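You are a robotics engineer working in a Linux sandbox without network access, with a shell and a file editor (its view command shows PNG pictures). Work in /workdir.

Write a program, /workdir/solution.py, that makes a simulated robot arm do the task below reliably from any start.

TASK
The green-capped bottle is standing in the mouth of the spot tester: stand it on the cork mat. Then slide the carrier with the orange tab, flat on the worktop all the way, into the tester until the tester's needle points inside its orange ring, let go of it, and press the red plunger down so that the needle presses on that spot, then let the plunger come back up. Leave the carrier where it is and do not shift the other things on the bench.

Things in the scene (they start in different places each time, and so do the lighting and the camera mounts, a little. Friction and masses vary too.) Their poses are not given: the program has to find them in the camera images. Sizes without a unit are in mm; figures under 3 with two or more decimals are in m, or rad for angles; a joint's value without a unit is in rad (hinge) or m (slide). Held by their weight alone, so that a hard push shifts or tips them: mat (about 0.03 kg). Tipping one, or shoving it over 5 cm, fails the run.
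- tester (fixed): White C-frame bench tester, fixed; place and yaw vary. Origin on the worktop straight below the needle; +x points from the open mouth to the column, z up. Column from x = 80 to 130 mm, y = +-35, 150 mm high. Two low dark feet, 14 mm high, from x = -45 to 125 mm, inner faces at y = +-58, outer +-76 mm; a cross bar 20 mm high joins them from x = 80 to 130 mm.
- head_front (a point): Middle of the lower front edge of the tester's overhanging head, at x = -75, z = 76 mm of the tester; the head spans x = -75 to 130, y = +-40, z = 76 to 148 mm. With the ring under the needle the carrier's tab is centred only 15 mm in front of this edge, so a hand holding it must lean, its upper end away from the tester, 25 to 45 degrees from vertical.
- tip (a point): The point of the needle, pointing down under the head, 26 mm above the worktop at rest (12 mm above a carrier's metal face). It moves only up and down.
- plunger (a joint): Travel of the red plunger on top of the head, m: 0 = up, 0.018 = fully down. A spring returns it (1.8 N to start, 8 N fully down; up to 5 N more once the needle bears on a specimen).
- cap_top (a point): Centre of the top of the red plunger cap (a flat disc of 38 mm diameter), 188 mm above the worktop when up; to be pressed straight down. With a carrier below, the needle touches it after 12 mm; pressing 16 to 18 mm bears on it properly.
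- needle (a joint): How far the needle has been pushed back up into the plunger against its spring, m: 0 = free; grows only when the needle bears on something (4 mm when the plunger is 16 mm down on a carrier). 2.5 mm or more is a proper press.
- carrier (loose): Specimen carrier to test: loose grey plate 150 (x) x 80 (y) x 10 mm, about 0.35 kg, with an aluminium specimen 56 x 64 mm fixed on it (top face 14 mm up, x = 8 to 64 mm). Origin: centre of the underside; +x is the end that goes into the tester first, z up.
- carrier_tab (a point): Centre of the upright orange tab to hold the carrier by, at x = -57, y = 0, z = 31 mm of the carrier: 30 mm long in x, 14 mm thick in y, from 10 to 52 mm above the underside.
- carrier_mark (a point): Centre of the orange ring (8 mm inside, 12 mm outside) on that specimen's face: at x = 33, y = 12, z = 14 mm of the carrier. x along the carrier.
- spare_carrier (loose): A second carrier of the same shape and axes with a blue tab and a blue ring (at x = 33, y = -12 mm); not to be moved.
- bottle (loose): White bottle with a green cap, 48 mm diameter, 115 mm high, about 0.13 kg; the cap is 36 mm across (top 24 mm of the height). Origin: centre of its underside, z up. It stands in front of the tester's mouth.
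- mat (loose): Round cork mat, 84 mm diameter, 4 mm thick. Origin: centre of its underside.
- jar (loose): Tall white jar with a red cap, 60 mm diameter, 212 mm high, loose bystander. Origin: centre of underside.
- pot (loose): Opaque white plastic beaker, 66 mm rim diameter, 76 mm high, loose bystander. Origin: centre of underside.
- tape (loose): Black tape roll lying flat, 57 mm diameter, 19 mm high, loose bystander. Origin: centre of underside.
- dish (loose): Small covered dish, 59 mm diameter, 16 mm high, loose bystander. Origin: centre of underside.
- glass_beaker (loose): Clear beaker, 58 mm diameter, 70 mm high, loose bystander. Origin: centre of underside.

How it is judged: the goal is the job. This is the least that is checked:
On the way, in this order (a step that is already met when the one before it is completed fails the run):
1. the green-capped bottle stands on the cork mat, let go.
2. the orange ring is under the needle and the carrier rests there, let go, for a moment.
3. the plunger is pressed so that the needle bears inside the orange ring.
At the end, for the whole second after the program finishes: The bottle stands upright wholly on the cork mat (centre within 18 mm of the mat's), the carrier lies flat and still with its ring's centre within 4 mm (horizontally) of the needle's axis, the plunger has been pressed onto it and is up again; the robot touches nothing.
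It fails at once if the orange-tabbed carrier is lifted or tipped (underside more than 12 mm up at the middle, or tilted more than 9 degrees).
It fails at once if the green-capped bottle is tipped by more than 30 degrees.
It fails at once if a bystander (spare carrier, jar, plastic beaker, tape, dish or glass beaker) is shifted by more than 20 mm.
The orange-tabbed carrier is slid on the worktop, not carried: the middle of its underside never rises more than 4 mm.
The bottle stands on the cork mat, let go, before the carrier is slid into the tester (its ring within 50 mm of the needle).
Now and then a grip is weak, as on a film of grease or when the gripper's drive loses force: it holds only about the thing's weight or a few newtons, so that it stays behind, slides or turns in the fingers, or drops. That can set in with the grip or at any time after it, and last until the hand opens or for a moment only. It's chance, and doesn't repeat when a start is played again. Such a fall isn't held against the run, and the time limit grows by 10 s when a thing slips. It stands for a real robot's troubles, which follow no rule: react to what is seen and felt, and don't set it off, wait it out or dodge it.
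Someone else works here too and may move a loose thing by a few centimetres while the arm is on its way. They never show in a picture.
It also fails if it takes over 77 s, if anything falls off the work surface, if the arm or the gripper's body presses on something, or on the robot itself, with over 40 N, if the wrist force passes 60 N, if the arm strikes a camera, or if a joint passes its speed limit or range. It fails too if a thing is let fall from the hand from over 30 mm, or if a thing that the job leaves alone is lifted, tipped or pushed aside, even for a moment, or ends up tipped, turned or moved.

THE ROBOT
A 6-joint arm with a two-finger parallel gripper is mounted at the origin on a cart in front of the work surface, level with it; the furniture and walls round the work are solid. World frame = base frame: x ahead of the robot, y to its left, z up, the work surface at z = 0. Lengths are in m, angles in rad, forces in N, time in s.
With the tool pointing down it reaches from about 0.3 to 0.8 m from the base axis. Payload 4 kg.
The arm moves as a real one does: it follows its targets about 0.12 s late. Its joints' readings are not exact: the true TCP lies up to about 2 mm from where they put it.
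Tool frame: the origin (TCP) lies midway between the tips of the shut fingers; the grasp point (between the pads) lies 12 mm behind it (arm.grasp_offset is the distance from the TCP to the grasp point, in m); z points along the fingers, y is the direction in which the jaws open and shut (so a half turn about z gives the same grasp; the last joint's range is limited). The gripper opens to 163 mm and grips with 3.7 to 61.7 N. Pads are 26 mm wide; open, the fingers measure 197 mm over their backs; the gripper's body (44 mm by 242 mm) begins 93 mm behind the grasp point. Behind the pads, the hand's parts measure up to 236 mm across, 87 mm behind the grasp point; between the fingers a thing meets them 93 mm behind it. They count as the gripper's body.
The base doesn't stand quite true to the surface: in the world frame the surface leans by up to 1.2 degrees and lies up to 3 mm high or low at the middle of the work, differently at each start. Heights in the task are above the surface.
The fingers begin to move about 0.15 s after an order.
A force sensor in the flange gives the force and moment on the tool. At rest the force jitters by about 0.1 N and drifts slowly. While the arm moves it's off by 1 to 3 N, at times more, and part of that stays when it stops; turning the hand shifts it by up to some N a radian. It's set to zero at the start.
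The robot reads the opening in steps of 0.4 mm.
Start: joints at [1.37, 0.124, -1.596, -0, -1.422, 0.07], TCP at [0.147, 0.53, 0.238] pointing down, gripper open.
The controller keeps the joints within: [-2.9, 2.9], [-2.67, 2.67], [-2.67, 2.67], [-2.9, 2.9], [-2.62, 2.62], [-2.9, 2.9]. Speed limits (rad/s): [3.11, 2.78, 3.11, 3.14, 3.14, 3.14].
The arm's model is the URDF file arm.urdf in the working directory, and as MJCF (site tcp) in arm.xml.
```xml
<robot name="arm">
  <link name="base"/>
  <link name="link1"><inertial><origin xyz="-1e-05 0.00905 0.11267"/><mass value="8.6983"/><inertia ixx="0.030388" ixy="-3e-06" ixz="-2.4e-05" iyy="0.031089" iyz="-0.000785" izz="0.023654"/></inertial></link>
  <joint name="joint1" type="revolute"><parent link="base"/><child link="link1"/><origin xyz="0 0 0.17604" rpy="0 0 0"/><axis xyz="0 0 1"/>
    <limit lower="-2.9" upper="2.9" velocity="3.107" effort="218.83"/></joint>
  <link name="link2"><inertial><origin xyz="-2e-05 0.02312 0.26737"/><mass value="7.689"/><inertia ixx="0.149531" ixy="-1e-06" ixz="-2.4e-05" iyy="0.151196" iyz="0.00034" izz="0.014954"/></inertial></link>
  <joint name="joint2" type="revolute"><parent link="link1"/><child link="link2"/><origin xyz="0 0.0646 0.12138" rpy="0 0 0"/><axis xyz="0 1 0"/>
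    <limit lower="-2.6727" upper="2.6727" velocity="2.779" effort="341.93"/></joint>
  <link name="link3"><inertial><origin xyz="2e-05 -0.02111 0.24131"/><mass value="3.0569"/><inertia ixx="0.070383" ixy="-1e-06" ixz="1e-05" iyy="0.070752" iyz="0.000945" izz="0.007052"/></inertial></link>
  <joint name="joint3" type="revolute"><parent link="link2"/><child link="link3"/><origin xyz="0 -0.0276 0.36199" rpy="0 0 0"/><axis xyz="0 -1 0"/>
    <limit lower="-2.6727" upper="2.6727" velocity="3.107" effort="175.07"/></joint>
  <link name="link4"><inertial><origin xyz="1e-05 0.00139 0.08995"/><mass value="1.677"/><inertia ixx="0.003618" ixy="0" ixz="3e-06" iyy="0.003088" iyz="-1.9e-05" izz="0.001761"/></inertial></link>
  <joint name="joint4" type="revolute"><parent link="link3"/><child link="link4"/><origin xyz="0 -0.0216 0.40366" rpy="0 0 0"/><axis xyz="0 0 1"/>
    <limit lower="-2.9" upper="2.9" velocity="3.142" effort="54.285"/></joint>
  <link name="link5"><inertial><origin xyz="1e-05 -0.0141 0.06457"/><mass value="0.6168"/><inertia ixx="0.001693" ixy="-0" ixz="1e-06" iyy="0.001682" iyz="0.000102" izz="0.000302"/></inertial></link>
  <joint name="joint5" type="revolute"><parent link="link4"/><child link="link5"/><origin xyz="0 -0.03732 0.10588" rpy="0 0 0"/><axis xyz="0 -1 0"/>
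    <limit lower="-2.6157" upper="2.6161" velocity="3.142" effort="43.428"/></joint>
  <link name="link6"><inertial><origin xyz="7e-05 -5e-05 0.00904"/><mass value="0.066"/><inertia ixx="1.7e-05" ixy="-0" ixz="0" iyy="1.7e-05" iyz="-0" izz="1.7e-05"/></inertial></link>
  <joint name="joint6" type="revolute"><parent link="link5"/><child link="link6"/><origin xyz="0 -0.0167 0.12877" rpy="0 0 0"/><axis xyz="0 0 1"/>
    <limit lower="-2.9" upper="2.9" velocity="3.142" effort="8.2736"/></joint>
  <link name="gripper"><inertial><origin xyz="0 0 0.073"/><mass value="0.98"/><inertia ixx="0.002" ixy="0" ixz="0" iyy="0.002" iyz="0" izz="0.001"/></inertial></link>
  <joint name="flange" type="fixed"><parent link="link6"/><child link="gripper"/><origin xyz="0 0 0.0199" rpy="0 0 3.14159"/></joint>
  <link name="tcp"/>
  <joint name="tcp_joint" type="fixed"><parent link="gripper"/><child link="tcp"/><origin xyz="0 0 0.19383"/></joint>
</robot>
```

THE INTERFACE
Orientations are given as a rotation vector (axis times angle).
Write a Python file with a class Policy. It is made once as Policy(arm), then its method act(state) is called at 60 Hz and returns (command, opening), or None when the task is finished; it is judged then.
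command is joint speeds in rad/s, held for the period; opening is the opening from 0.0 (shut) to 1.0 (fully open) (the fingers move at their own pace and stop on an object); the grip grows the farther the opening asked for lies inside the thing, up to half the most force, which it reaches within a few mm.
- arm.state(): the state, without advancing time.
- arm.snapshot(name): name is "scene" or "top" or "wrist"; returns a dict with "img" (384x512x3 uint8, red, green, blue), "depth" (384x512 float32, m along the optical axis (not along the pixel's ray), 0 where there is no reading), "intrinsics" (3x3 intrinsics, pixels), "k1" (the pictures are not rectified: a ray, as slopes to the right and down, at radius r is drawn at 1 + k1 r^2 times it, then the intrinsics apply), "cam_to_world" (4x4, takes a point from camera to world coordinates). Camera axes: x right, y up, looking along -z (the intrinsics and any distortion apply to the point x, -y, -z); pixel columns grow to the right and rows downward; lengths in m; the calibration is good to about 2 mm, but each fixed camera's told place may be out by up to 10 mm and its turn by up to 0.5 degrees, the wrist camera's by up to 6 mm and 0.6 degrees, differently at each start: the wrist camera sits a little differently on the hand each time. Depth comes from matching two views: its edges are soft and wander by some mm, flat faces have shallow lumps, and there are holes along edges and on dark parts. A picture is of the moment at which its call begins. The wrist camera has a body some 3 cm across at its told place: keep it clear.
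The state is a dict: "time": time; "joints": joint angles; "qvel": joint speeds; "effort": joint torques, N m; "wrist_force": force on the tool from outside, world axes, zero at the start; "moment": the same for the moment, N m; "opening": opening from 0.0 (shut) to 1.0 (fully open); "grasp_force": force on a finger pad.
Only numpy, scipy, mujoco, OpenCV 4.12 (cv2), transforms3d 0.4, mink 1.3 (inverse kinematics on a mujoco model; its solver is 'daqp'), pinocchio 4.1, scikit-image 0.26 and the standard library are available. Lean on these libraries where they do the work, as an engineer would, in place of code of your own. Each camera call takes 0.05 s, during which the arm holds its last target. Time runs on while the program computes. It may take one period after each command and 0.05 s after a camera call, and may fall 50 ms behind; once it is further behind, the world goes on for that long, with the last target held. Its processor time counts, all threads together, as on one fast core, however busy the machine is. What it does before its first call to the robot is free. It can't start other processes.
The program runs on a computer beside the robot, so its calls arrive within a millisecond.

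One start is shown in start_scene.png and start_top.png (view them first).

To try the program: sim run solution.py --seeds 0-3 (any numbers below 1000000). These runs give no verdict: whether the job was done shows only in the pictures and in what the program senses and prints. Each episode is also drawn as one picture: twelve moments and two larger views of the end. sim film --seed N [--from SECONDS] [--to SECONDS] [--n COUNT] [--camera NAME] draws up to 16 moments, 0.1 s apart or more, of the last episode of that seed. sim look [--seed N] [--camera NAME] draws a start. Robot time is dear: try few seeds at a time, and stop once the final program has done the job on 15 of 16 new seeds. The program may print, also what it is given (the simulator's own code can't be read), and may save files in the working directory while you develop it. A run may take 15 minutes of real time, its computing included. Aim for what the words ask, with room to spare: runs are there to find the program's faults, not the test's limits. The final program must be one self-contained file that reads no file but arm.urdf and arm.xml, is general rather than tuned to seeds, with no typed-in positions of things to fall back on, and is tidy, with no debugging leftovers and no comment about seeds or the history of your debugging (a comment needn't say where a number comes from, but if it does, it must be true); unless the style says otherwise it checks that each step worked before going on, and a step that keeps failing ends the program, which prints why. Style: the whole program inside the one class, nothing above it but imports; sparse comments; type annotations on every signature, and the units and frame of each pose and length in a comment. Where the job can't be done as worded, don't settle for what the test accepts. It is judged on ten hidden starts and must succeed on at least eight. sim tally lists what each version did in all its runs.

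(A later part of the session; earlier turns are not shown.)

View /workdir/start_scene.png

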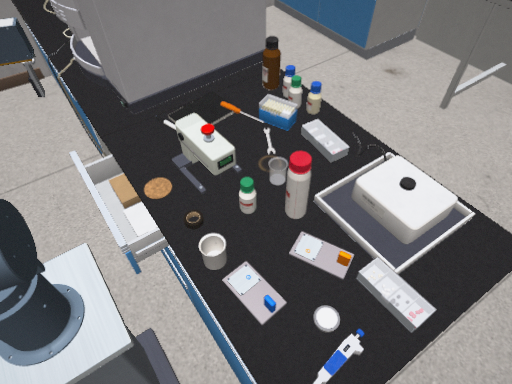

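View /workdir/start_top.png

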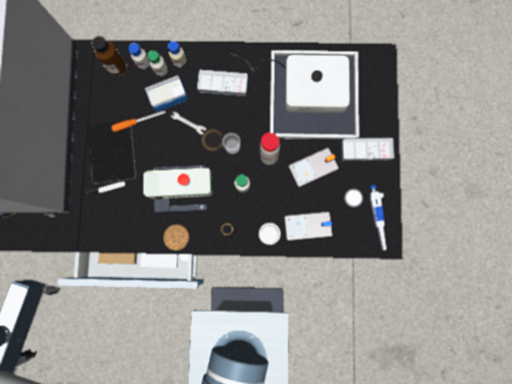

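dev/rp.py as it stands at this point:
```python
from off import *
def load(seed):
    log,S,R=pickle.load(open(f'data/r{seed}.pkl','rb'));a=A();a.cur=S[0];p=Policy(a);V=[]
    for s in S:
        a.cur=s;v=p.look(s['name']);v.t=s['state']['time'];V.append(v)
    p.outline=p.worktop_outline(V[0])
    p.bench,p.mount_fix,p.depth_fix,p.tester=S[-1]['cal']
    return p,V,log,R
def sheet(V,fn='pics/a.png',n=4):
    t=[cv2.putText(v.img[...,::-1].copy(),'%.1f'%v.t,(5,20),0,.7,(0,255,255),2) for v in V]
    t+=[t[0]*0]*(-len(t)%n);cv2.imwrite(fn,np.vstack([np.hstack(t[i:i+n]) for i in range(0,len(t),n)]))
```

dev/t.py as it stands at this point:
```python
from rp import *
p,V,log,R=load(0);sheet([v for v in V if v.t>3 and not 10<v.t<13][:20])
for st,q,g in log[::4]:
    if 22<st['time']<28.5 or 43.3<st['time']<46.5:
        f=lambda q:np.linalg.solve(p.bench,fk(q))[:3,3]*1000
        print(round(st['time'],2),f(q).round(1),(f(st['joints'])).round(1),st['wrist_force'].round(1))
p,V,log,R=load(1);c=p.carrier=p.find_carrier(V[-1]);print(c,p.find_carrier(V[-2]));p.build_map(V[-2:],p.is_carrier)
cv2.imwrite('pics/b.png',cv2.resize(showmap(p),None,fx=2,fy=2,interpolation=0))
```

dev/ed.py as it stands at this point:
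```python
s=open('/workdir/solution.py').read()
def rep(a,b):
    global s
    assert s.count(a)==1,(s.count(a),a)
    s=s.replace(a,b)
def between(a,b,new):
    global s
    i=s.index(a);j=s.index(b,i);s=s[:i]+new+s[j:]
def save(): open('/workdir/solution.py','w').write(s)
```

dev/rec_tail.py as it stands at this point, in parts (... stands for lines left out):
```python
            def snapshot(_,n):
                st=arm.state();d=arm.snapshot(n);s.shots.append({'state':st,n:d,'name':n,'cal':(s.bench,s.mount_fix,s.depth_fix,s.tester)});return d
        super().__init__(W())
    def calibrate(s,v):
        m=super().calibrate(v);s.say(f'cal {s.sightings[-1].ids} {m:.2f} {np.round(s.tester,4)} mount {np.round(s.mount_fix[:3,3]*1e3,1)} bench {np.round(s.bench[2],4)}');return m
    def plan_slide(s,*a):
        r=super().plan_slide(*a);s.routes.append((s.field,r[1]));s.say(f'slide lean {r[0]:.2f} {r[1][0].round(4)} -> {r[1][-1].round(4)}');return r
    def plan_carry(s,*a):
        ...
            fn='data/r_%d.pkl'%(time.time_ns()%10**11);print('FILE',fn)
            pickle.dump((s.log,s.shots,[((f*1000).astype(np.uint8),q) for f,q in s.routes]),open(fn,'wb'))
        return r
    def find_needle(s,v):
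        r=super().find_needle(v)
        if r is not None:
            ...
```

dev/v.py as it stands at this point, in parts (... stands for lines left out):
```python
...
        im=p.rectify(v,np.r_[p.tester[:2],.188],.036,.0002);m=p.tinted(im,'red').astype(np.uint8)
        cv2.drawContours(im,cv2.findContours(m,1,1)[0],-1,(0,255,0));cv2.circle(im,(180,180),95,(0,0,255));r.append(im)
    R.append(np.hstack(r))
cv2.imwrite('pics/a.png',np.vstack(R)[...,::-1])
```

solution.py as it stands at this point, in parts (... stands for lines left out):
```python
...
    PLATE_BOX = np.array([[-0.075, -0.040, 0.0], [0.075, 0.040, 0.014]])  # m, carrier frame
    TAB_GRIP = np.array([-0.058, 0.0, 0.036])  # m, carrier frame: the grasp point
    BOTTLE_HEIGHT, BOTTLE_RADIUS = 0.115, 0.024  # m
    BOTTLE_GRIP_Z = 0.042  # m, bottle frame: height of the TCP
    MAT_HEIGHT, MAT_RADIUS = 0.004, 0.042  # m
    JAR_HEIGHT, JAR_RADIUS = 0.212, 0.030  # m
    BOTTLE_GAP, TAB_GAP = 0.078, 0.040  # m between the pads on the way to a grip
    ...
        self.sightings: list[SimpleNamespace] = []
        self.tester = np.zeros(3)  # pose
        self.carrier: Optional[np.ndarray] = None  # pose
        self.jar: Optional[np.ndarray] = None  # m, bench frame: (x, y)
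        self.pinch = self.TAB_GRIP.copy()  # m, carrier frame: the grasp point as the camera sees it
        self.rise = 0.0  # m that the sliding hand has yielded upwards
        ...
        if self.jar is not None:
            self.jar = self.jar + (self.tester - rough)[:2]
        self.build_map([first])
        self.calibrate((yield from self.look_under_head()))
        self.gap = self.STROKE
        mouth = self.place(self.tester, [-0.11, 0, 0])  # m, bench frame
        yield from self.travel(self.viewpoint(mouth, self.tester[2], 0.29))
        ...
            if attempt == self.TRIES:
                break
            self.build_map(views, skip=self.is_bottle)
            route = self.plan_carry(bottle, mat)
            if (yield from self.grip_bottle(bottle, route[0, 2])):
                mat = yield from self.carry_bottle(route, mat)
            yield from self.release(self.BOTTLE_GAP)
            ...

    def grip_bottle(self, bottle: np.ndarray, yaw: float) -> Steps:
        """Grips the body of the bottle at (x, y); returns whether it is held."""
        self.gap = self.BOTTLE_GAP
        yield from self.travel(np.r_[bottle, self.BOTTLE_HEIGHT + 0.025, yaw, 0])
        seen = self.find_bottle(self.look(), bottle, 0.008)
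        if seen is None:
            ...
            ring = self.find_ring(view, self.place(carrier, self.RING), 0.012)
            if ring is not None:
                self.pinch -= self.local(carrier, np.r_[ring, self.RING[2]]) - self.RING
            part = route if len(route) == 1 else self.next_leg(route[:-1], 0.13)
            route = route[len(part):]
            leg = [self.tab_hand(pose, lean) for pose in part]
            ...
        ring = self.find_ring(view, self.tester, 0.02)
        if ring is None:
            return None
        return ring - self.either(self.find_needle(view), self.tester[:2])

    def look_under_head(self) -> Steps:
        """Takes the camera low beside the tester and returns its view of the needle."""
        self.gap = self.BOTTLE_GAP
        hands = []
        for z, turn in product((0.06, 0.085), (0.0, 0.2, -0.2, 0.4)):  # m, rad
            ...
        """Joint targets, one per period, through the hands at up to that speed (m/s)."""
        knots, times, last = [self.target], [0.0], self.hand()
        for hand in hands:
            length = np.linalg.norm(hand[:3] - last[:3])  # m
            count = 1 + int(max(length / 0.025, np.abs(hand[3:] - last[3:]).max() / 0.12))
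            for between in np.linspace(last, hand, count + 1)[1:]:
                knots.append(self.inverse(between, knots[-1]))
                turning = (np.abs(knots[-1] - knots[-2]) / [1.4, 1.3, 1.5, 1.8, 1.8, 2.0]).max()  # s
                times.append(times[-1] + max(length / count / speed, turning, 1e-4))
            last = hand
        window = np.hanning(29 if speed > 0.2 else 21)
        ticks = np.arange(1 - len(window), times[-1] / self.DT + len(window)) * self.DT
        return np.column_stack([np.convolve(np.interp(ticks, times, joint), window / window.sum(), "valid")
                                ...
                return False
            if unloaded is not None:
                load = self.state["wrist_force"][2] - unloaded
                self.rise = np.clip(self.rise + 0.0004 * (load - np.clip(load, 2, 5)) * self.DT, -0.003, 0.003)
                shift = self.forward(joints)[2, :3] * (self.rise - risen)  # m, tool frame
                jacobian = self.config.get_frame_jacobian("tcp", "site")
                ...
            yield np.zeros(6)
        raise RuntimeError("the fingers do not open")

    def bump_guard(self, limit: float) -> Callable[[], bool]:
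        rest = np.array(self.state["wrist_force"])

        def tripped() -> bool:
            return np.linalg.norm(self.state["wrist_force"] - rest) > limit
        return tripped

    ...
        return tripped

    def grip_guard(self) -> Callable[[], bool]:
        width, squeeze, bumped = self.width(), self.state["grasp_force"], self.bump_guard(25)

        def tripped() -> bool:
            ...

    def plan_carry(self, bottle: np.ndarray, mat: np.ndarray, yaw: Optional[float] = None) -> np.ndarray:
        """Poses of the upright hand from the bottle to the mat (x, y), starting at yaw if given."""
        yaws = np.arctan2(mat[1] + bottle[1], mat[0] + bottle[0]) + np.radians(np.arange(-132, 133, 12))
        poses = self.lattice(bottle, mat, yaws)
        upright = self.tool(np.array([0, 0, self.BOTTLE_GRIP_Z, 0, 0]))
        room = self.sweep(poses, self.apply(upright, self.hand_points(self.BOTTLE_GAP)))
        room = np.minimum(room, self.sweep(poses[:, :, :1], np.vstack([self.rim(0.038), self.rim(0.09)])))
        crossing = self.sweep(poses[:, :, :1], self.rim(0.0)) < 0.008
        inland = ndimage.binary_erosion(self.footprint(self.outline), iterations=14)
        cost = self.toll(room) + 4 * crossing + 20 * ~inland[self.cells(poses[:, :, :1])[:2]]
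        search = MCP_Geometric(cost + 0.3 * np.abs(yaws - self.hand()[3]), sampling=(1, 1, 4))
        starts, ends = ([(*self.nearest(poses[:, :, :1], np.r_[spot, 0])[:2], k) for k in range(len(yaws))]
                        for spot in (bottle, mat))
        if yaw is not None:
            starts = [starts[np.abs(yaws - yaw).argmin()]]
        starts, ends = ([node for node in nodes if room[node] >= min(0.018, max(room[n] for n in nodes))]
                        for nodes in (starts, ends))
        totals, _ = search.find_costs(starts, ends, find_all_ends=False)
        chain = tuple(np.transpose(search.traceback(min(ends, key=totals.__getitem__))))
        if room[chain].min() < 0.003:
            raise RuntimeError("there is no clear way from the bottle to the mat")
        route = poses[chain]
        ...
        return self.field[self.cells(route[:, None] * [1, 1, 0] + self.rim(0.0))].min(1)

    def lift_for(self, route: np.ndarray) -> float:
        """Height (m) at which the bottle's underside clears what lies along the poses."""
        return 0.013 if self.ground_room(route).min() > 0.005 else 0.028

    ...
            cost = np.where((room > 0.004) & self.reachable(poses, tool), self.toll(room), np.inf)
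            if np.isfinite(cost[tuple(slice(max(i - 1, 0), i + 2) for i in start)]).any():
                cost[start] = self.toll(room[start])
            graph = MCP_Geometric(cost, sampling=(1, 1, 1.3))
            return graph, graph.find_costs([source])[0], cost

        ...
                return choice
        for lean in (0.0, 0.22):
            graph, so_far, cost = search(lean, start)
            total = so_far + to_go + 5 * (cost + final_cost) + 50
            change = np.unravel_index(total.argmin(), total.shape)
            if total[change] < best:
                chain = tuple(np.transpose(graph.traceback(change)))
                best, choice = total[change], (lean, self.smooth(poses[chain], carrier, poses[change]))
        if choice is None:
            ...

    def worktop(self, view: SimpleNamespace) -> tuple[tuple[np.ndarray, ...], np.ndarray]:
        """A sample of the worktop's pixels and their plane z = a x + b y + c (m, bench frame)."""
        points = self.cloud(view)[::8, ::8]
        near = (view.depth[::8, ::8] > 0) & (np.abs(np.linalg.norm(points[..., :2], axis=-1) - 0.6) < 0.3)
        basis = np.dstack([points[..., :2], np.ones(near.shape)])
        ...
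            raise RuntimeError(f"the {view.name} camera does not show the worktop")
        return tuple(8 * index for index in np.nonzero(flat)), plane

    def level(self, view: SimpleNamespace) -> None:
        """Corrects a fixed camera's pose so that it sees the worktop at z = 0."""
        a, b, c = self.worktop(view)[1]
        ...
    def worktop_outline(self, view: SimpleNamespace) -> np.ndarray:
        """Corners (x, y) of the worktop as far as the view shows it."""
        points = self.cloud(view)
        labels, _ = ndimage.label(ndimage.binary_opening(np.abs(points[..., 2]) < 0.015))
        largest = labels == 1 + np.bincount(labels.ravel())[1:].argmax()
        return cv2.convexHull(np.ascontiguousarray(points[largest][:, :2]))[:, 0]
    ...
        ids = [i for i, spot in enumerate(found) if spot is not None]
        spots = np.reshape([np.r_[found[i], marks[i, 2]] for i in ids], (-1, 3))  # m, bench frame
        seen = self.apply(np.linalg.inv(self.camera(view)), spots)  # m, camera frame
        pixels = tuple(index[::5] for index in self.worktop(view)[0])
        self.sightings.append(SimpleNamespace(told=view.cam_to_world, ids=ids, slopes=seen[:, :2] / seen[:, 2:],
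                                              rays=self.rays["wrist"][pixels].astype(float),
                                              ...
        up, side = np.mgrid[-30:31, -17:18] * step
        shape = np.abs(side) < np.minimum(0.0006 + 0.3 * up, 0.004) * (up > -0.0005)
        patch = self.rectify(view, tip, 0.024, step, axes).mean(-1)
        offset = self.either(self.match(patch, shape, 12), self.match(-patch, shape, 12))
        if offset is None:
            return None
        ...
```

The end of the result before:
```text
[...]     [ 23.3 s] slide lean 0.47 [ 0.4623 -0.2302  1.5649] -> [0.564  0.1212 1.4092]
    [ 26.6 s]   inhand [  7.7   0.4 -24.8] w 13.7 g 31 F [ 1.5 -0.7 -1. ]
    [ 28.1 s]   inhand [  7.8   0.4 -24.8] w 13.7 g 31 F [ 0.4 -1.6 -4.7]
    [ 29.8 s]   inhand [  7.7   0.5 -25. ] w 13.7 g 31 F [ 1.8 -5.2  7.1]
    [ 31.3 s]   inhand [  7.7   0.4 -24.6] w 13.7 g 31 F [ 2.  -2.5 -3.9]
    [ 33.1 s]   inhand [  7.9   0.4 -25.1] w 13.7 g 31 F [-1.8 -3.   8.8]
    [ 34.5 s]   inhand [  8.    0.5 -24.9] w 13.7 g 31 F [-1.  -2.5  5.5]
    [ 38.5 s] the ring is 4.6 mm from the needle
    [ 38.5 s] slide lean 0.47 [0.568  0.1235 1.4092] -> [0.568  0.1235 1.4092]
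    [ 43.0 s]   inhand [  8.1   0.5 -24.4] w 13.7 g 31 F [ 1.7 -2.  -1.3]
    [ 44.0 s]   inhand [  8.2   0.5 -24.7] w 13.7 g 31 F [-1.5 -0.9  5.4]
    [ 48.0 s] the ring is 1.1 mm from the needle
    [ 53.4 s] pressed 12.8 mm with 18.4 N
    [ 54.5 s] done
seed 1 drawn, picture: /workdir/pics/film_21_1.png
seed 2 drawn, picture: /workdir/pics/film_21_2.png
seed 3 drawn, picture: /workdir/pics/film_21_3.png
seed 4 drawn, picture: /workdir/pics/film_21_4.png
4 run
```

```bash
cd /workdir; cat > dev/t.py <<'E'
from rp import *
ims=[];hs=[]
for s in (1,2,3,4):
    p,V,log,R=load(s);r=[]
    p.field=R[0][0];r.append(showmap(p,[R[0][1]]))
    if len(R)>1: p.field=R[1][0];r.append(showmap(p,[R[1][1]]))
    else:
        p.carrier=p.find_carrier(V[-1]);p.build_map(V[-2:],p.is_carrier);r.append(showmap(p))
    v=[v for v in V if abs(v.t-{1:22.6,2:21.5,3:31.9,4:23.3}[s])<.15][0]
    for v in (v,V[2]):
        H=p.cloud(v)[...,2];im=cv2.applyColorMap(np.clip((H+.006)*255/.012,0,255).astype(np.uint8),cv2.COLORMAP_JET);im[v.depth==0]=0
        r.append(cv2.resize(im,(400,400)))
    ims.append(np.hstack(r))
    if s==1:
      for st,q,g in log[::3]:
        if 25.5<st['time']<26.4:
            f=lambda q:np.linalg.solve(p.bench,fk(q))[:3,3]*1000
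            print(round(st['time'],2),f(q).round(1),(f(st['joints'])).round(1),st['wrist_force'].round(1),st['moment'].round(2))
cv2.imwrite('pics/b.png',np.vstack(ims))
E
python dev/t.py
```

View /workdir/pics/b.png

```text
25.52 [ 451.4 -305.2   25.8] [ 451.5 -305.4   26.1] [ 1.6 -0.2 -0.5] [-0.34  0.21  0.05]
25.57 [ 451.4 -305.2   25.8] [ 451.5 -305.4   26.1] [ 1.5 -0.3 -0.6] [-0.34  0.21  0.05]
25.68 [ 451.5 -305.2   25.7] [ 451.5 -305.4   26.1] [ 1.5 -0.3 -0.6] [-0.33  0.21  0.04]
25.73 [ 451.9 -305.2   25.7] [ 451.5 -305.4   26.1] [ 2.5 -0.3  1.5] [-0.19  0.1  -0.04]
25.77 [ 452.8 -304.6   25.5] [ 451.5 -305.4   26.1] [ 1.7 -2.1  4.4] [-0.25  0.29  0.04]
25.82 [ 454.3 -302.8   25.4] [ 451.6 -305.3   26.1] [-0.2 -1.   5.7] [0.04 0.52 0.27]
25.88 [ 456.  -299.5   25.4] [ 452.8 -304.8   26. ] [-1.  -1.7 17.3] [0.86 0.77 0.45]
25.93 [ 457.1 -296.7   25.7] [ 454.8 -303.5   26. ] [-1.9 -3.2 25.6] [1.34 0.83 0.54]
25.98 [ 457.1 -296.7   25.7] [ 457.4 -301.3   26. ] [-1.2 -4.7 23.8] [1.13 0.69 0.4 ]
26.02 [ 457.1 -296.7   25.7] [ 458.5 -298.8   26. ] [ 0.6 -4.6 10.7] [0.09 0.44 0.15]
26.07 [ 457.1 -296.7   25.7] [ 458.2 -296.8   26. ] [ 1.8 -3.   3.2] [-0.24  0.27  0.04]
26.12 [ 457.1 -296.7   25.7] [ 457.8 -295.5   26. ] [ 0.4 -2.3  2.2] [-0.3   0.25  0.05]
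26.18 [ 457.1 -296.7   25.7] [ 457.8 -295.2   26. ] [-1.3 -2.6  7.4] [0.07 0.5  0.25]
26.23 [ 457.1 -296.7   25.7] [ 457.9 -295.1   26. ] [-1.  -2.   5.6] [-0.03  0.47  0.22]
26.27 [ 457.1 -296.7   25.7] [ 458. -295.   26.] [-0.9 -1.6  5.5] [0.04 0.51 0.24]
26.38 [ 457.1 -296.7   25.7] [ 458.1 -295.    26. ] [-1.1 -1.3  5.1] [0.07 0.51 0.24]
```

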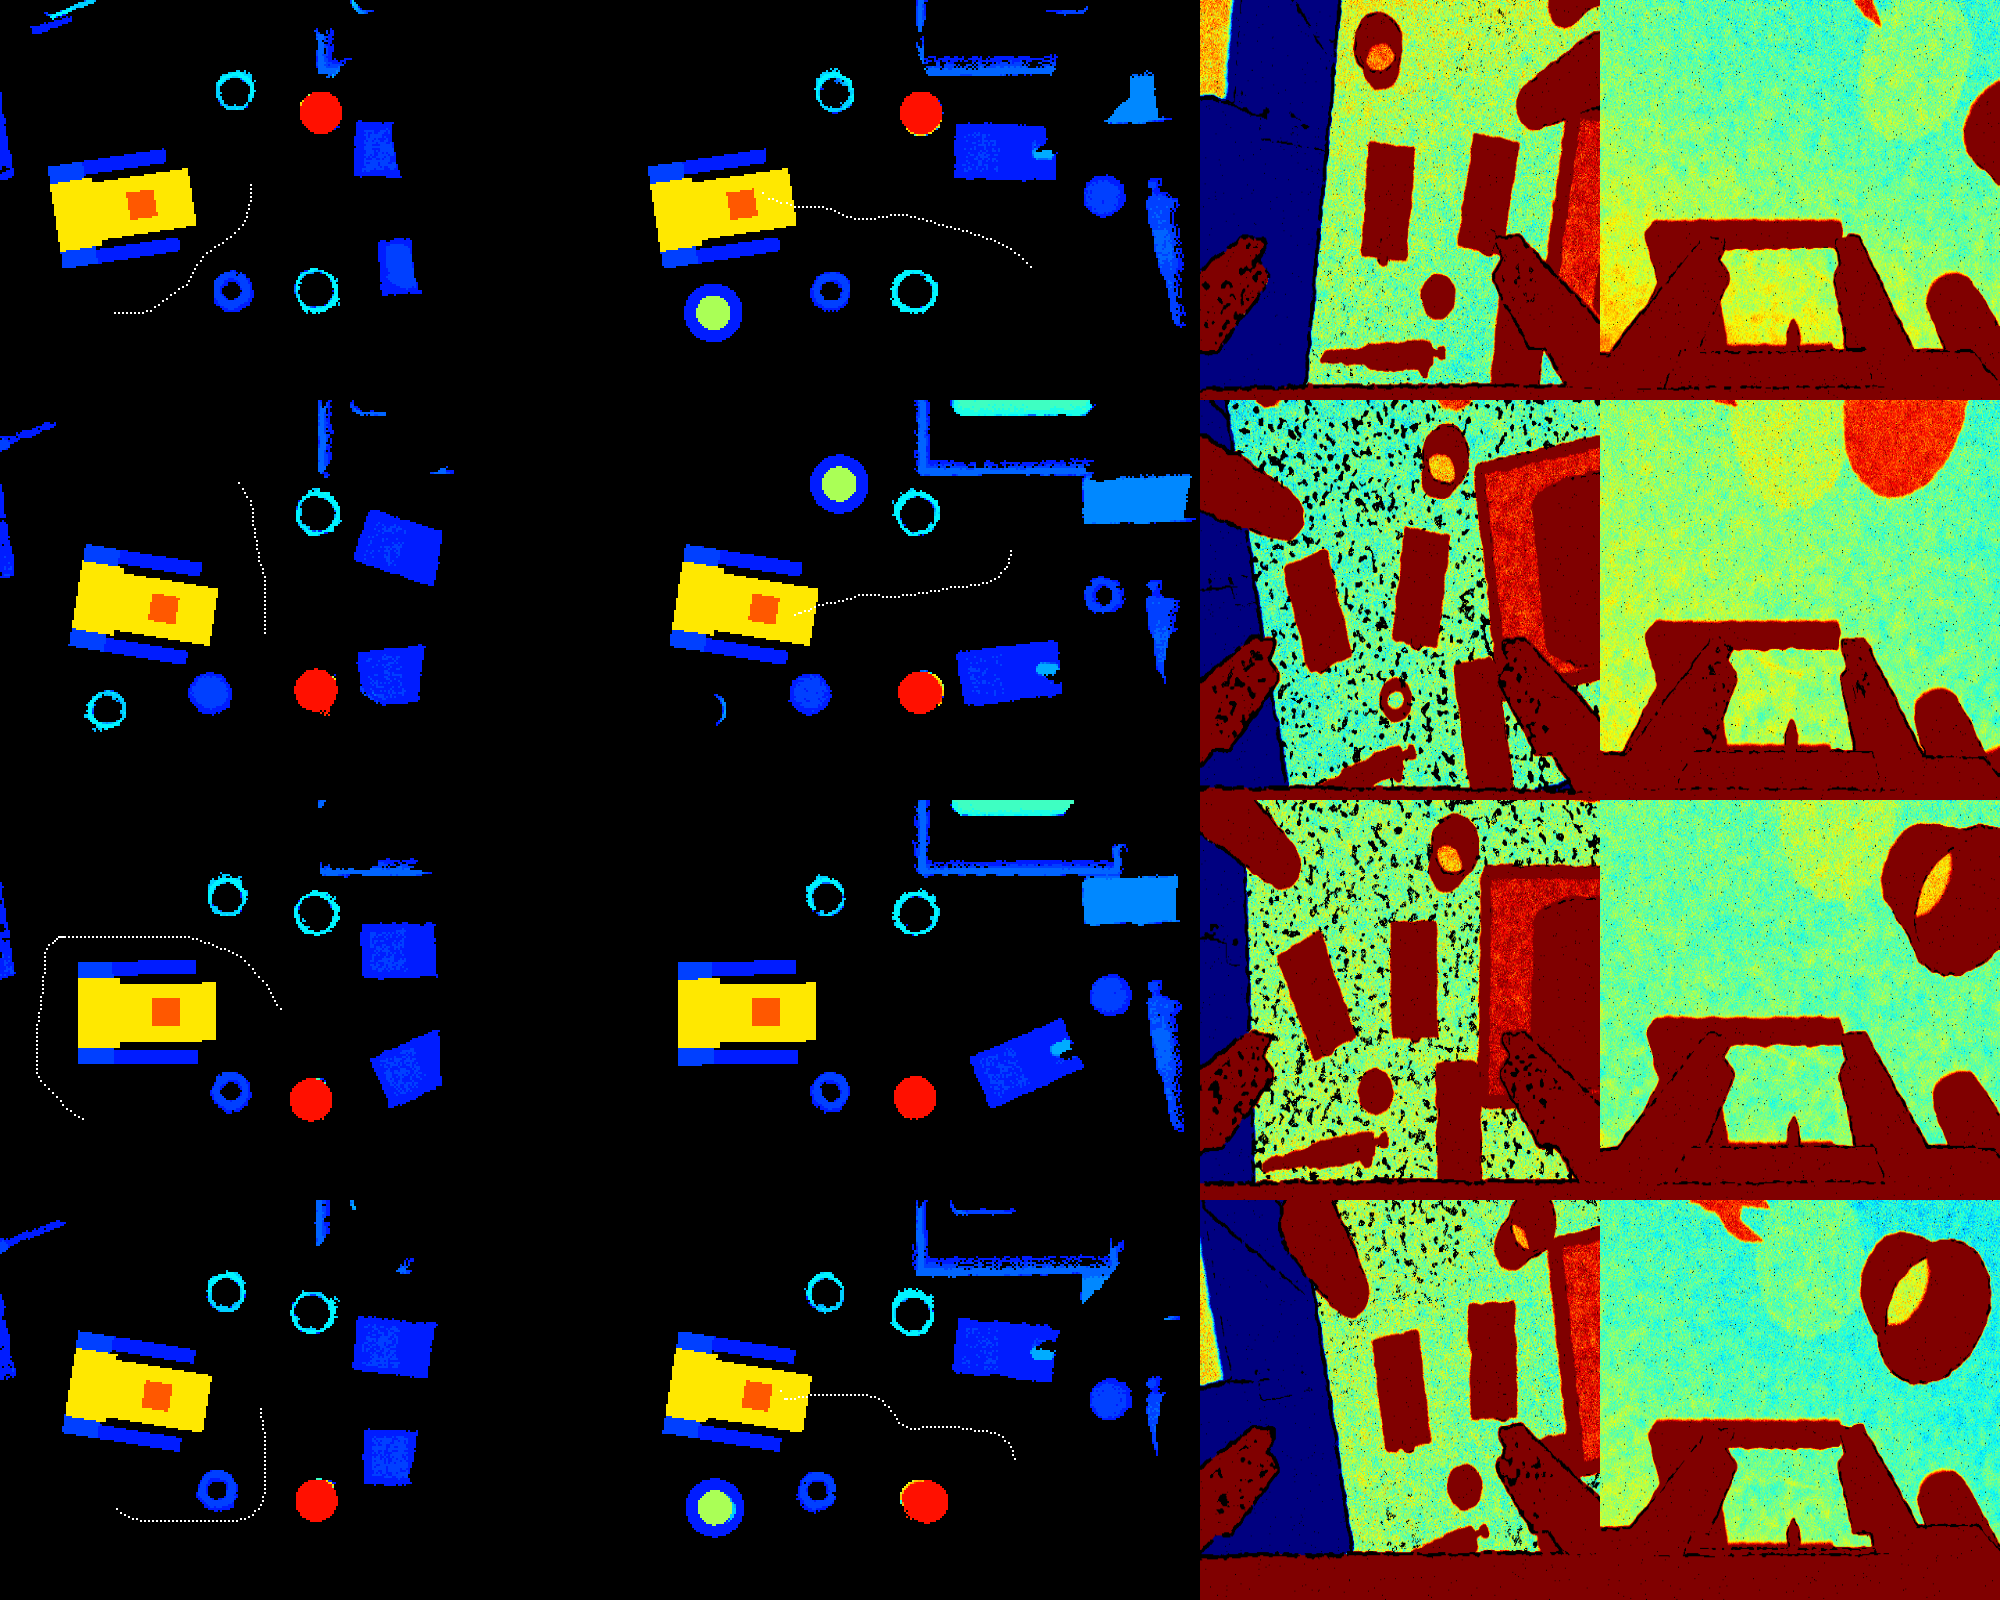

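```bash
cd /workdir; cat > dev/e2.py <<'E'
from ed import *
between("        points = self.cloud(view)[::8, ::8]","    def level(",'''        points = self.cloud(view)[::4, ::4]
        near = (view.depth[::4, ::4] > 0) & (np.abs(np.linalg.norm(points[..., :2], axis=-1) - 0.6) < 0.3)
        basis = np.dstack([points[..., :2], np.ones(near.shape)])
        plane = np.zeros(3)
        for band in (0.03, 0.012, 0.006, 0.004, 0.003, 0.0025):  # m
            flat = near & (np.abs(points[..., 2] - basis @ plane) < band)
            if flat.sum() < 200:
                raise RuntimeError(f"the {view.name} camera does not show the worktop")
            if view.name == "wrist":
                flat = self.largest(flat)  # leaves out the floors of trays
            plane = np.linalg.lstsq(basis[flat], points[flat, 2], rcond=None)[0]
        return tuple(4 * index for index in np.nonzero(flat)), plane

    @staticmethod
    def largest(mask: np.ndarray) -> np.ndarray:
        labels, _ = ndimage.label(mask)
        return labels == 1 + np.bincount(labels.ravel())[1:].argmax()

''')
between("        labels, _ = ndimage.label(ndimage.binary_opening(np.abs(points[..., 2])","    def calibrate",'''        top = self.largest(ndimage.binary_opening(np.abs(points[..., 2]) < 0.015))
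        return cv2.convexHull(np.ascontiguousarray(points[top][:, :2]))[:, 0]

''')
rep("index[::5] for","index[::19] for")
rep("BOTTLE_GRIP_Z = 0.042 ","BOTTLE_GRIP_Z = 0.052 ")
rep("    MAT_HEIGHT, MAT","    LOW_LIFT, HIGH_LIFT = 0.016, 0.028  # m of the carried bottle's underside above the worktop\n    MAT_HEIGHT, MAT")
between("        yaws = np.arctan2(mat[1]","        totals, _ = ",'''        yaws = np.arctan2(mat[1] + bottle[1], mat[0] + bottle[0]) + np.radians(np.arange(-132, 133, 12))
        poses = self.lattice(bottle, mat, yaws)
        spots = poses[:, :, :1]
        lifted = self.tool(np.array([0, 0, self.BOTTLE_GRIP_Z + self.HIGH_LIFT, 0, 0]))
        room = np.minimum(self.sweep(poses, self.apply(lifted, self.hand_points(self.BOTTLE_GAP))),
                          self.sweep(spots, np.vstack([self.rim(0.05), self.rim(0.09)])))
        crossing = self.sweep(spots, self.rim(0.0)) < 0.008
        inland = ndimage.binary_erosion(self.footprint(self.outline), iterations=15)
        cost = self.toll(room) + 2 * crossing + 10 * ~inland[self.cells(spots)[:2]]
        search = MCP_Geometric(cost + 0.3 * np.abs(yaws - self.hand()[3]), sampling=(1, 1, 4))

        def roomy(spot: np.ndarray) -> list[tuple[int, ...]]:
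            low = np.array([self.hand_clearance(np.r_[spot, self.BOTTLE_GRIP_Z, turn, 0]) for turn in yaws])
            cell = self.nearest(spots, np.r_[spot, 0])[:2]
            return [(*cell, k) for k in np.flatnonzero(low >= min(0.018, low.max()))]

        starts, ends = roomy(bottle) if yaw is None else [self.nearest(poses, np.r_[bottle, yaw])], roomy(mat)
''')
rep("            route = self.plan_carry(bottle, mat)\n","            self.gap = self.BOTTLE_GAP\n            route = self.plan_carry(bottle, mat)\n")
rep("        self.gap = self.BOTTLE_GAP\n        yield from self.travel(np.r_[bottle,","        yield from self.travel(np.r_[bottle,")
between('''        """Height (m) at which the bottle's underside''',"    def plan_slide",'''        """Lift (m) at which the bottle and the hand clear what lies along the poses."""
        z = self.BOTTLE_GRIP_Z + self.LOW_LIFT  # m, TCP height
        room = min(self.hand_clearance(np.r_[pose[:2], z, pose[2], 0]) for pose in route)
        return self.LOW_LIFT if room > 0.012 and self.ground_room(route).min() > 0.005 else self.HIGH_LIFT

''')
rep("sampling=(1, 1, 1.3)","sampling=(1, 1, 2.5)")
rep("""            length = np.linalg.norm(hand[:3] - last[:3])  # m
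""","""            length = np.linalg.norm((hand - last) * [1, 1, 1, 0.14, 0.14])  # m, turns included
""")
rep("np.hanning(29 if speed > 0.2 else 21)","np.hanning(29 if speed > 0.2 or times[-1] > 1 else 21)")
rep("np.clip(load, 2, 5)","np.clip(load, 3, 7)")
rep("self.next_leg(route[:-1], 0.13)","self.next_leg(route[:-1], 0.16)")
rep("""            return np.linalg.norm(self.state["wrist_force"] - rest) > limit""","""            return np.linalg.norm((self.state["wrist_force"] - rest) / limit) > 1""")
rep("    def bump_guard(self, limit: float) -> Callable[[], bool]:\n",'    def bump_guard(self, limit: float | tuple[float, float, float]) -> Callable[[], bool]:\n        """Trips when the force changes by the limit (N), which may differ along x, y and z."""\n')
rep("self.bump_guard(25)","self.bump_guard((18, 18, 35))")
rep("""            total = so_far + to_go + 5 * (cost + final_cost) + 50
""","""            total = so_far + to_go + 5 * (cost + final_cost) + 50
            # Any farther in, the head would hide the tab from the camera.
            total[self.local(self.tester, poses)[..., 0] > -0.085 + 0.1 * lean] = np.inf
""")
rep("""        self.calibrate((yield from self.look_under_head()))
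""","""        self.needle_view = yield from self.look_under_head()
        self.calibrate(self.needle_view)
""")
rep("        self.jar: Opt","        self.needle_view: Optional[SimpleNamespace] = None\n        self.jar: Opt")
rep("        return ring - self.either(self.find_needle(view), self.tester[:2])","        # The needle shows best against the bare worktop, as it did from here before the slide.\n        return ring - self.either(self.find_needle(self.needle_view), self.tester[:2])")
rep("self.either(self.match(patch, shape, 12), self.match(-patch, shape, 12))","self.match(patch, shape, 12)")
save()
E
python dev/e2.py; python --version
python - <<'E'
s=open('/workdir/dev/rec_tail.py').read()
s=s[:s.index("    def find_needle")]+'''    def ring_miss(s):
        r=yield from super().ring_miss()
        L=lambda x:None if x is None else (s.local(s.tester,np.r_[x,0])[:2]*1e3).round(1)
        s.say(f'needle {L(s.find_needle(s.needle_view))} miss {None if r is None else L(r+s.tester[:2])} pinch {(s.pinch*1e3).round(1)} rise {s.rise*1e3:.1f}')
        return r
'''
open('/workdir/dev/rec_tail.py','w').write(s)
E
cat > dev/t.py <<'E'
from rp import *
ims=[];Z=[]
for s in (0,1,2,3,4):
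    p,V,log,R=load(s);S=pickle.load(open(f'data/r{s}.pkl','rb'))[1]
    idx=[i for i in range(len(S)-1) if not np.array_equal(S[i]['cal'][0],S[i+1]['cal'][0])]
    if s==3: idx.append(len(S)-1)
    p.bench=np.eye(4);p.mount_fix=np.eye(4);p.depth_fix=np.zeros(4);p.tester=p.find_tester(V[1])
    for i in idx:
        m=p.calibrate(V[i]);print(s,i,p.sightings[-1].ids,round(m,2),p.tester,p.mount_fix[:3,3],cv2.Rodrigues(p.mount_fix[:3,:3])[0].T,p.depth_fix,p.bench[2])
    L=lambda x:None if x is None else (p.local(p.tester,np.r_[x,0])[:2]*1000).round(1)
    print('needle',L(p.find_needle(V[2])))
    for v in V[idx[-1]:]:
        sc=[L(p.find_screw(v,x)) for x in p.place(p.tester,p.SCREWS)];rg=p.find_ring(v,p.tester,.02)
        if any(x is not None for x in sc) or rg is not None: print(round(v.t,1),sc,L(rg))
        if rg is not None: Z.append(np.vstack([V[2].img[260:360,200:300],v.img[260:360,200:300]]))
    b=p.find_bottle(V[3],p.tester[:2],.3);m=p.either(p.find_mat(V[3]),p.find_mat(V[1]));p.gap=.078;p.target=S[3]['state']['joints']
    p.build_map([V[1],V[3]],p.is_bottle);r=p.plan_carry(b,m);print(r[0],r[-1],p.lift_for(r))
    c=p.carrier=p.find_carrier(V[idx[-1]]);p.build_map([V[i] for i in idx[-2:]],p.is_carrier,m)
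    try: l,q=p.plan_slide(c,np.r_[p.place(p.tester,-p.RING)[:2],p.tester[2]]);print(l,q[0],q[-1])
    except RuntimeError as e: print(e,c);q=[]
    ims.append(showmap(p,[r,q]))
cv2.imwrite('pics/b.png',np.vstack([np.hstack(ims[:3]),np.hstack(ims[3:]+[ims[0]*0])]))
cv2.imwrite('pics/a.png',cv2.resize(np.hstack(Z)[...,::-1],None,fx=3.2,fy=3.2,interpolation=cv2.INTER_CUBIC))
E
OMP_NUM_THREADS=1 python dev/t.py
```

View /workdir/pics/b.png

View /workdir/pics/a.png

```text
Python 3.13.15
0 1 [0, 1, 2] 0.36 [0.5459 0.1424 1.3782] [ 0.0001  0.0002 -0.0008] [[ 0.0016 -0.0066 -0.0034]] [ 0.0019 -0.0032 -0.001   0.0001] [0.0007 0.0089 1.     0.0016]
0 2 [1, 3] 0.09 [0.5495 0.1412 1.383 ] [-0.      0.0025 -0.0018] [[ 0.0049 -0.0082 -0.0111]] [ 0.0018 -0.0008  0.0011 -0.0013] [ 0.0024  0.0093  1.     -0.0003]
0 3 [0, 1, 2] 0.29 [0.5484 0.1438 1.3839] [-0.0023  0.0027 -0.0031] [[ 0.0013 -0.0075 -0.006 ]] [ 0.0004 -0.0027 -0.0001  0.0003] [ 0.001   0.0091  1.     -0.0002]
0 11 [1] 0.41 [0.5482 0.1434 1.3842] [-0.0018  0.0027 -0.0025] [[ 0.0006 -0.0067 -0.0037]] [ 0.0005 -0.0035  0.0005  0.0005] [0.0006 0.0081 1.     0.0006]
0 12 [] 0.34 [0.5483 0.1437 1.3843] [-0.0019  0.0026 -0.003 ] [[ 0.001  -0.0067 -0.0049]] [ 0.     -0.0022  0.0002  0.0002] [0.0007 0.0098 1.     0.    ]
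needle [-0.6  0.2]
26.2 [array([-30.3,  66.7]), None] None
32.1 [None, array([-30.2, -66.4])] [-1.8  2.2]
34.8 [None, array([-29. , -67.5])] None
36.5 [None, array([-29.3, -68.3])] None
41.0 [None, array([-30.2, -66.4])] [0.9 1.6]
47.8 [array([-29.4,  66.8]), array([-28.9, -66.7])] None
[ 0.5012 -0.0003  1.7042] [0.7055 0.0349 1.7042] 0.016
0.47123889803846897 [ 0.6411 -0.2527  1.1343] [0.5539 0.109  1.3843]
1 1 [0, 1, 2] 0.04 [0.5416 0.1834 1.7267] [ 0. -0.  0.] [[0. 0. 0.]] [-0.0028 -0.0005 -0.0007  0.    ] [-0.0189  0.      0.9998  0.007 ]
1 2 [3] 0.15 [0.546  0.1819 1.7244] [-0.001   0.0003  0.0015] [[ 0.0076 -0.0056 -0.0056]] [-0.0043 -0.0007 -0.0021 -0.0006] [-0.0096 -0.0038  0.9999  0.005 ]
1 3 [0, 1, 2] 0.59 [0.5446 0.1786 1.7241] [0.0025 0.0003 0.0016] [[ 0.0031 -0.0052 -0.0022]] [-0.0034 -0.0014 -0.0025 -0.001 ] [-0.007  -0.0015  1.      0.0029]
1 14 [0] 0.57 [0.5447 0.1783 1.7235] [0.0028 0.001  0.0012] [[ 0.0022 -0.005  -0.0019]] [-0.003  -0.0017 -0.0019 -0.0012] [-0.0074 -0.0011  1.      0.0024]
1 15 [] 0.54 [0.5447 0.1783 1.7231] [0.0028 0.0012 0.0011] [[ 0.0019 -0.0051 -0.0019]] [-0.0029 -0.0018 -0.0015 -0.0012] [-0.0077 -0.0018  1.      0.0026]
needle [-0.6  0.4]
35.0 [array([-29. ,  68.6]), None] None
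38.0 [None, array([-30.3, -66.5])] None
42.0 [None, array([-30.5, -67.2])] [-0.6  1.4]
49.2 [array([-30. ,  66.9]), array([-29.7, -67.1])] None
[0.574  0.0145 1.4964] [0.3818 0.2191 0.6586] 0.016
0.47123889803846897 [ 0.4505 -0.2536  1.62  ] [0.5616 0.1475 1.7231]
2 1 [0, 1, 2] 0.03 [0.5338 0.1447 1.4107] [-0. -0. -0.] [[0. 0. 0.]] [0.0016 0.0005 0.0001 0.0001] [ 0.0027  0.0113  0.9999 -0.0037]
2 2 [1, 3] 0.06 [0.5379 0.1452 1.4089] [0.0001 0.0025 0.0007] [[ 0.0025  0.0026 -0.0016]] [ 0.0013  0.0002  0.     -0.0002] [ 0.0062  0.0135  0.9999 -0.0051]
2 3 [0, 1, 2] 0.24 [0.5376 0.1455 1.4101] [-0.0007  0.0036  0.0006] [[-0.0006  0.0017 -0.0005]] [ 0.0018 -0.0012  0.0013  0.0015] [ 0.0039  0.0103  0.9999 -0.004 ]
2 13 [1] 0.25 [0.5376 0.1454 1.4109] [-0.0007  0.0037  0.0009] [[-0.0009  0.0016 -0.0002]] [ 0.0013 -0.0003  0.0018  0.0014] [ 0.0036  0.01    0.9999 -0.0036]
2 14 [] 0.28 [0.5376 0.1453 1.4113] [-0.0005  0.0035  0.0009] [[-0.0011  0.0017 -0.0002]] [0.0004 0.0005 0.0021 0.001 ] [ 0.0032  0.0099  0.9999 -0.0031]
needle [ 0.1 -0.2]
34.1 [None, array([-29.4, -66.8])] None
35.8 [None, array([-30.9, -68.7])] None
38.1 [None, array([-29.6, -66.8])] None
42.2 [None, array([-30. , -66.5])] [-0.2  0.9]
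49.5 [array([-29.7,  67.2]), array([-30. , -66.5])] None
[ 0.5014 -0.0071  1.4873] [0.7261 0.0332 1.4873] 0.016
0.47123889803846897 [ 0.6263 -0.2241  1.2601] [0.5442 0.1108 1.4113]
3 1 [0, 1, 2] 0.02 [0.5317 0.1448 1.5934] [-0. -0.  0.] [[0. 0. 0.]] [ 0.0012  0.0003  0.0003 -0.    ] [ 0.017   0.0111  0.9998 -0.0119]
3 2 [3] 0.1 [0.5362 0.1428 1.5919] [-0.002   0.0057 -0.0051] [[-0.002  -0.0076 -0.0061]] [ 0.0023 -0.001   0.0012  0.0004] [ 0.0146  0.0023  0.9999 -0.0158]
3 3 [0, 1, 2] 0.12 [0.5329 0.1429 1.5813] [-0.0005 -0.0006 -0.0034] [[ 0.0025 -0.004  -0.0112]] [-0.0002  0.0012 -0.0006 -0.0004] [ 0.0208  0.007   0.9998 -0.0159]
3 20 [0, 1] 0.25 [0.5327 0.143  1.5836] [-0.0007  0.0001 -0.0038] [[ 0.0015 -0.0043 -0.0111]] [-0.001   0.0008 -0.0015  0.0002] [ 0.0208  0.0063  0.9998 -0.0158]
3 21 [] 0.96 [0.5314 0.142  1.5853] [0.0014 0.0002 0.0013] [[-0.0014 -0.0001 -0.0047]] [-0.0008  0.001   0.0003  0.0013] [ 0.0114  0.0054  0.9999 -0.0056]
needle [-0.8 -4.1]
[ 0.5374 -0.029   0.8816] [0.3729 0.2647 0.4628] 0.028
there is no clear way for the carrier into the tester [ 0.6257 -0.228   1.5932]
4 1 [0, 1, 2] 0.02 [0.5594 0.1575 1.4167] [ 0. -0.  0.] [[-0. -0.  0.]] [0.0013 0.0009 0.     0.0004] [-0.0146 -0.0008  0.9999  0.0046]
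4 2 [1, 3] 0.06 [0.5598 0.155  1.4086] [0.     0.0008 0.0005] [[-0.0007 -0.0038 -0.0093]] [ 0.0016 -0.0001  0.0005  0.0002] [-0.0161 -0.0051  0.9999  0.0062]
4 3 [0, 1, 2] 0.1 [0.5581 0.1565 1.4033] [-0.     -0.0028  0.0016] [[ 0.002  -0.0012 -0.0139]] [ 0.0005  0.0016 -0.0012 -0.0002] [-0.0111 -0.0028  0.9999  0.0054]
4 14 [0, 1] 0.31 [0.5576 0.1561 1.4056] [-0.0003 -0.0031  0.0005] [[ 0.0022 -0.0032 -0.0069]] [-0.0001  0.0008 -0.0019 -0.0008] [-0.0085 -0.0033  1.      0.0032]
4 15 [] 0.48 [0.5574 0.1561 1.4065] [-0.0003 -0.0031 -0.0004] [[ 0.002  -0.0032 -0.004 ]] [-0.0001 -0.0004 -0.0022 -0.0009] [-0.0063 -0.0037  1.      0.0013]
needle [-0.7  0.5]
31.3 [None, array([-29. , -65.7])] None
33.1 [None, array([-29. , -67.7])] None
34.5 [None, array([-28.4, -66.9])] None
38.5 [None, array([-30. , -66.2])] [-2.7  3.5]
41.3 [None, array([-28.3, -67.2])] None
43.0 [None, array([-28.4, -66.8])] None
44.0 [None, array([-28.4, -66.9])] None
48.0 [None, array([-30. , -66.7])] [ 1.2 -0.5]
54.5 [array([-30. ,  66.4]), array([-29.1, -67.1])] None
[0.5389 0.001  0.8595] [0.3878 0.2171 0.4407] 0.028
0.47123889803846897 [ 0.462  -0.2301  1.5631] [0.5638 0.1216 1.4065]
```

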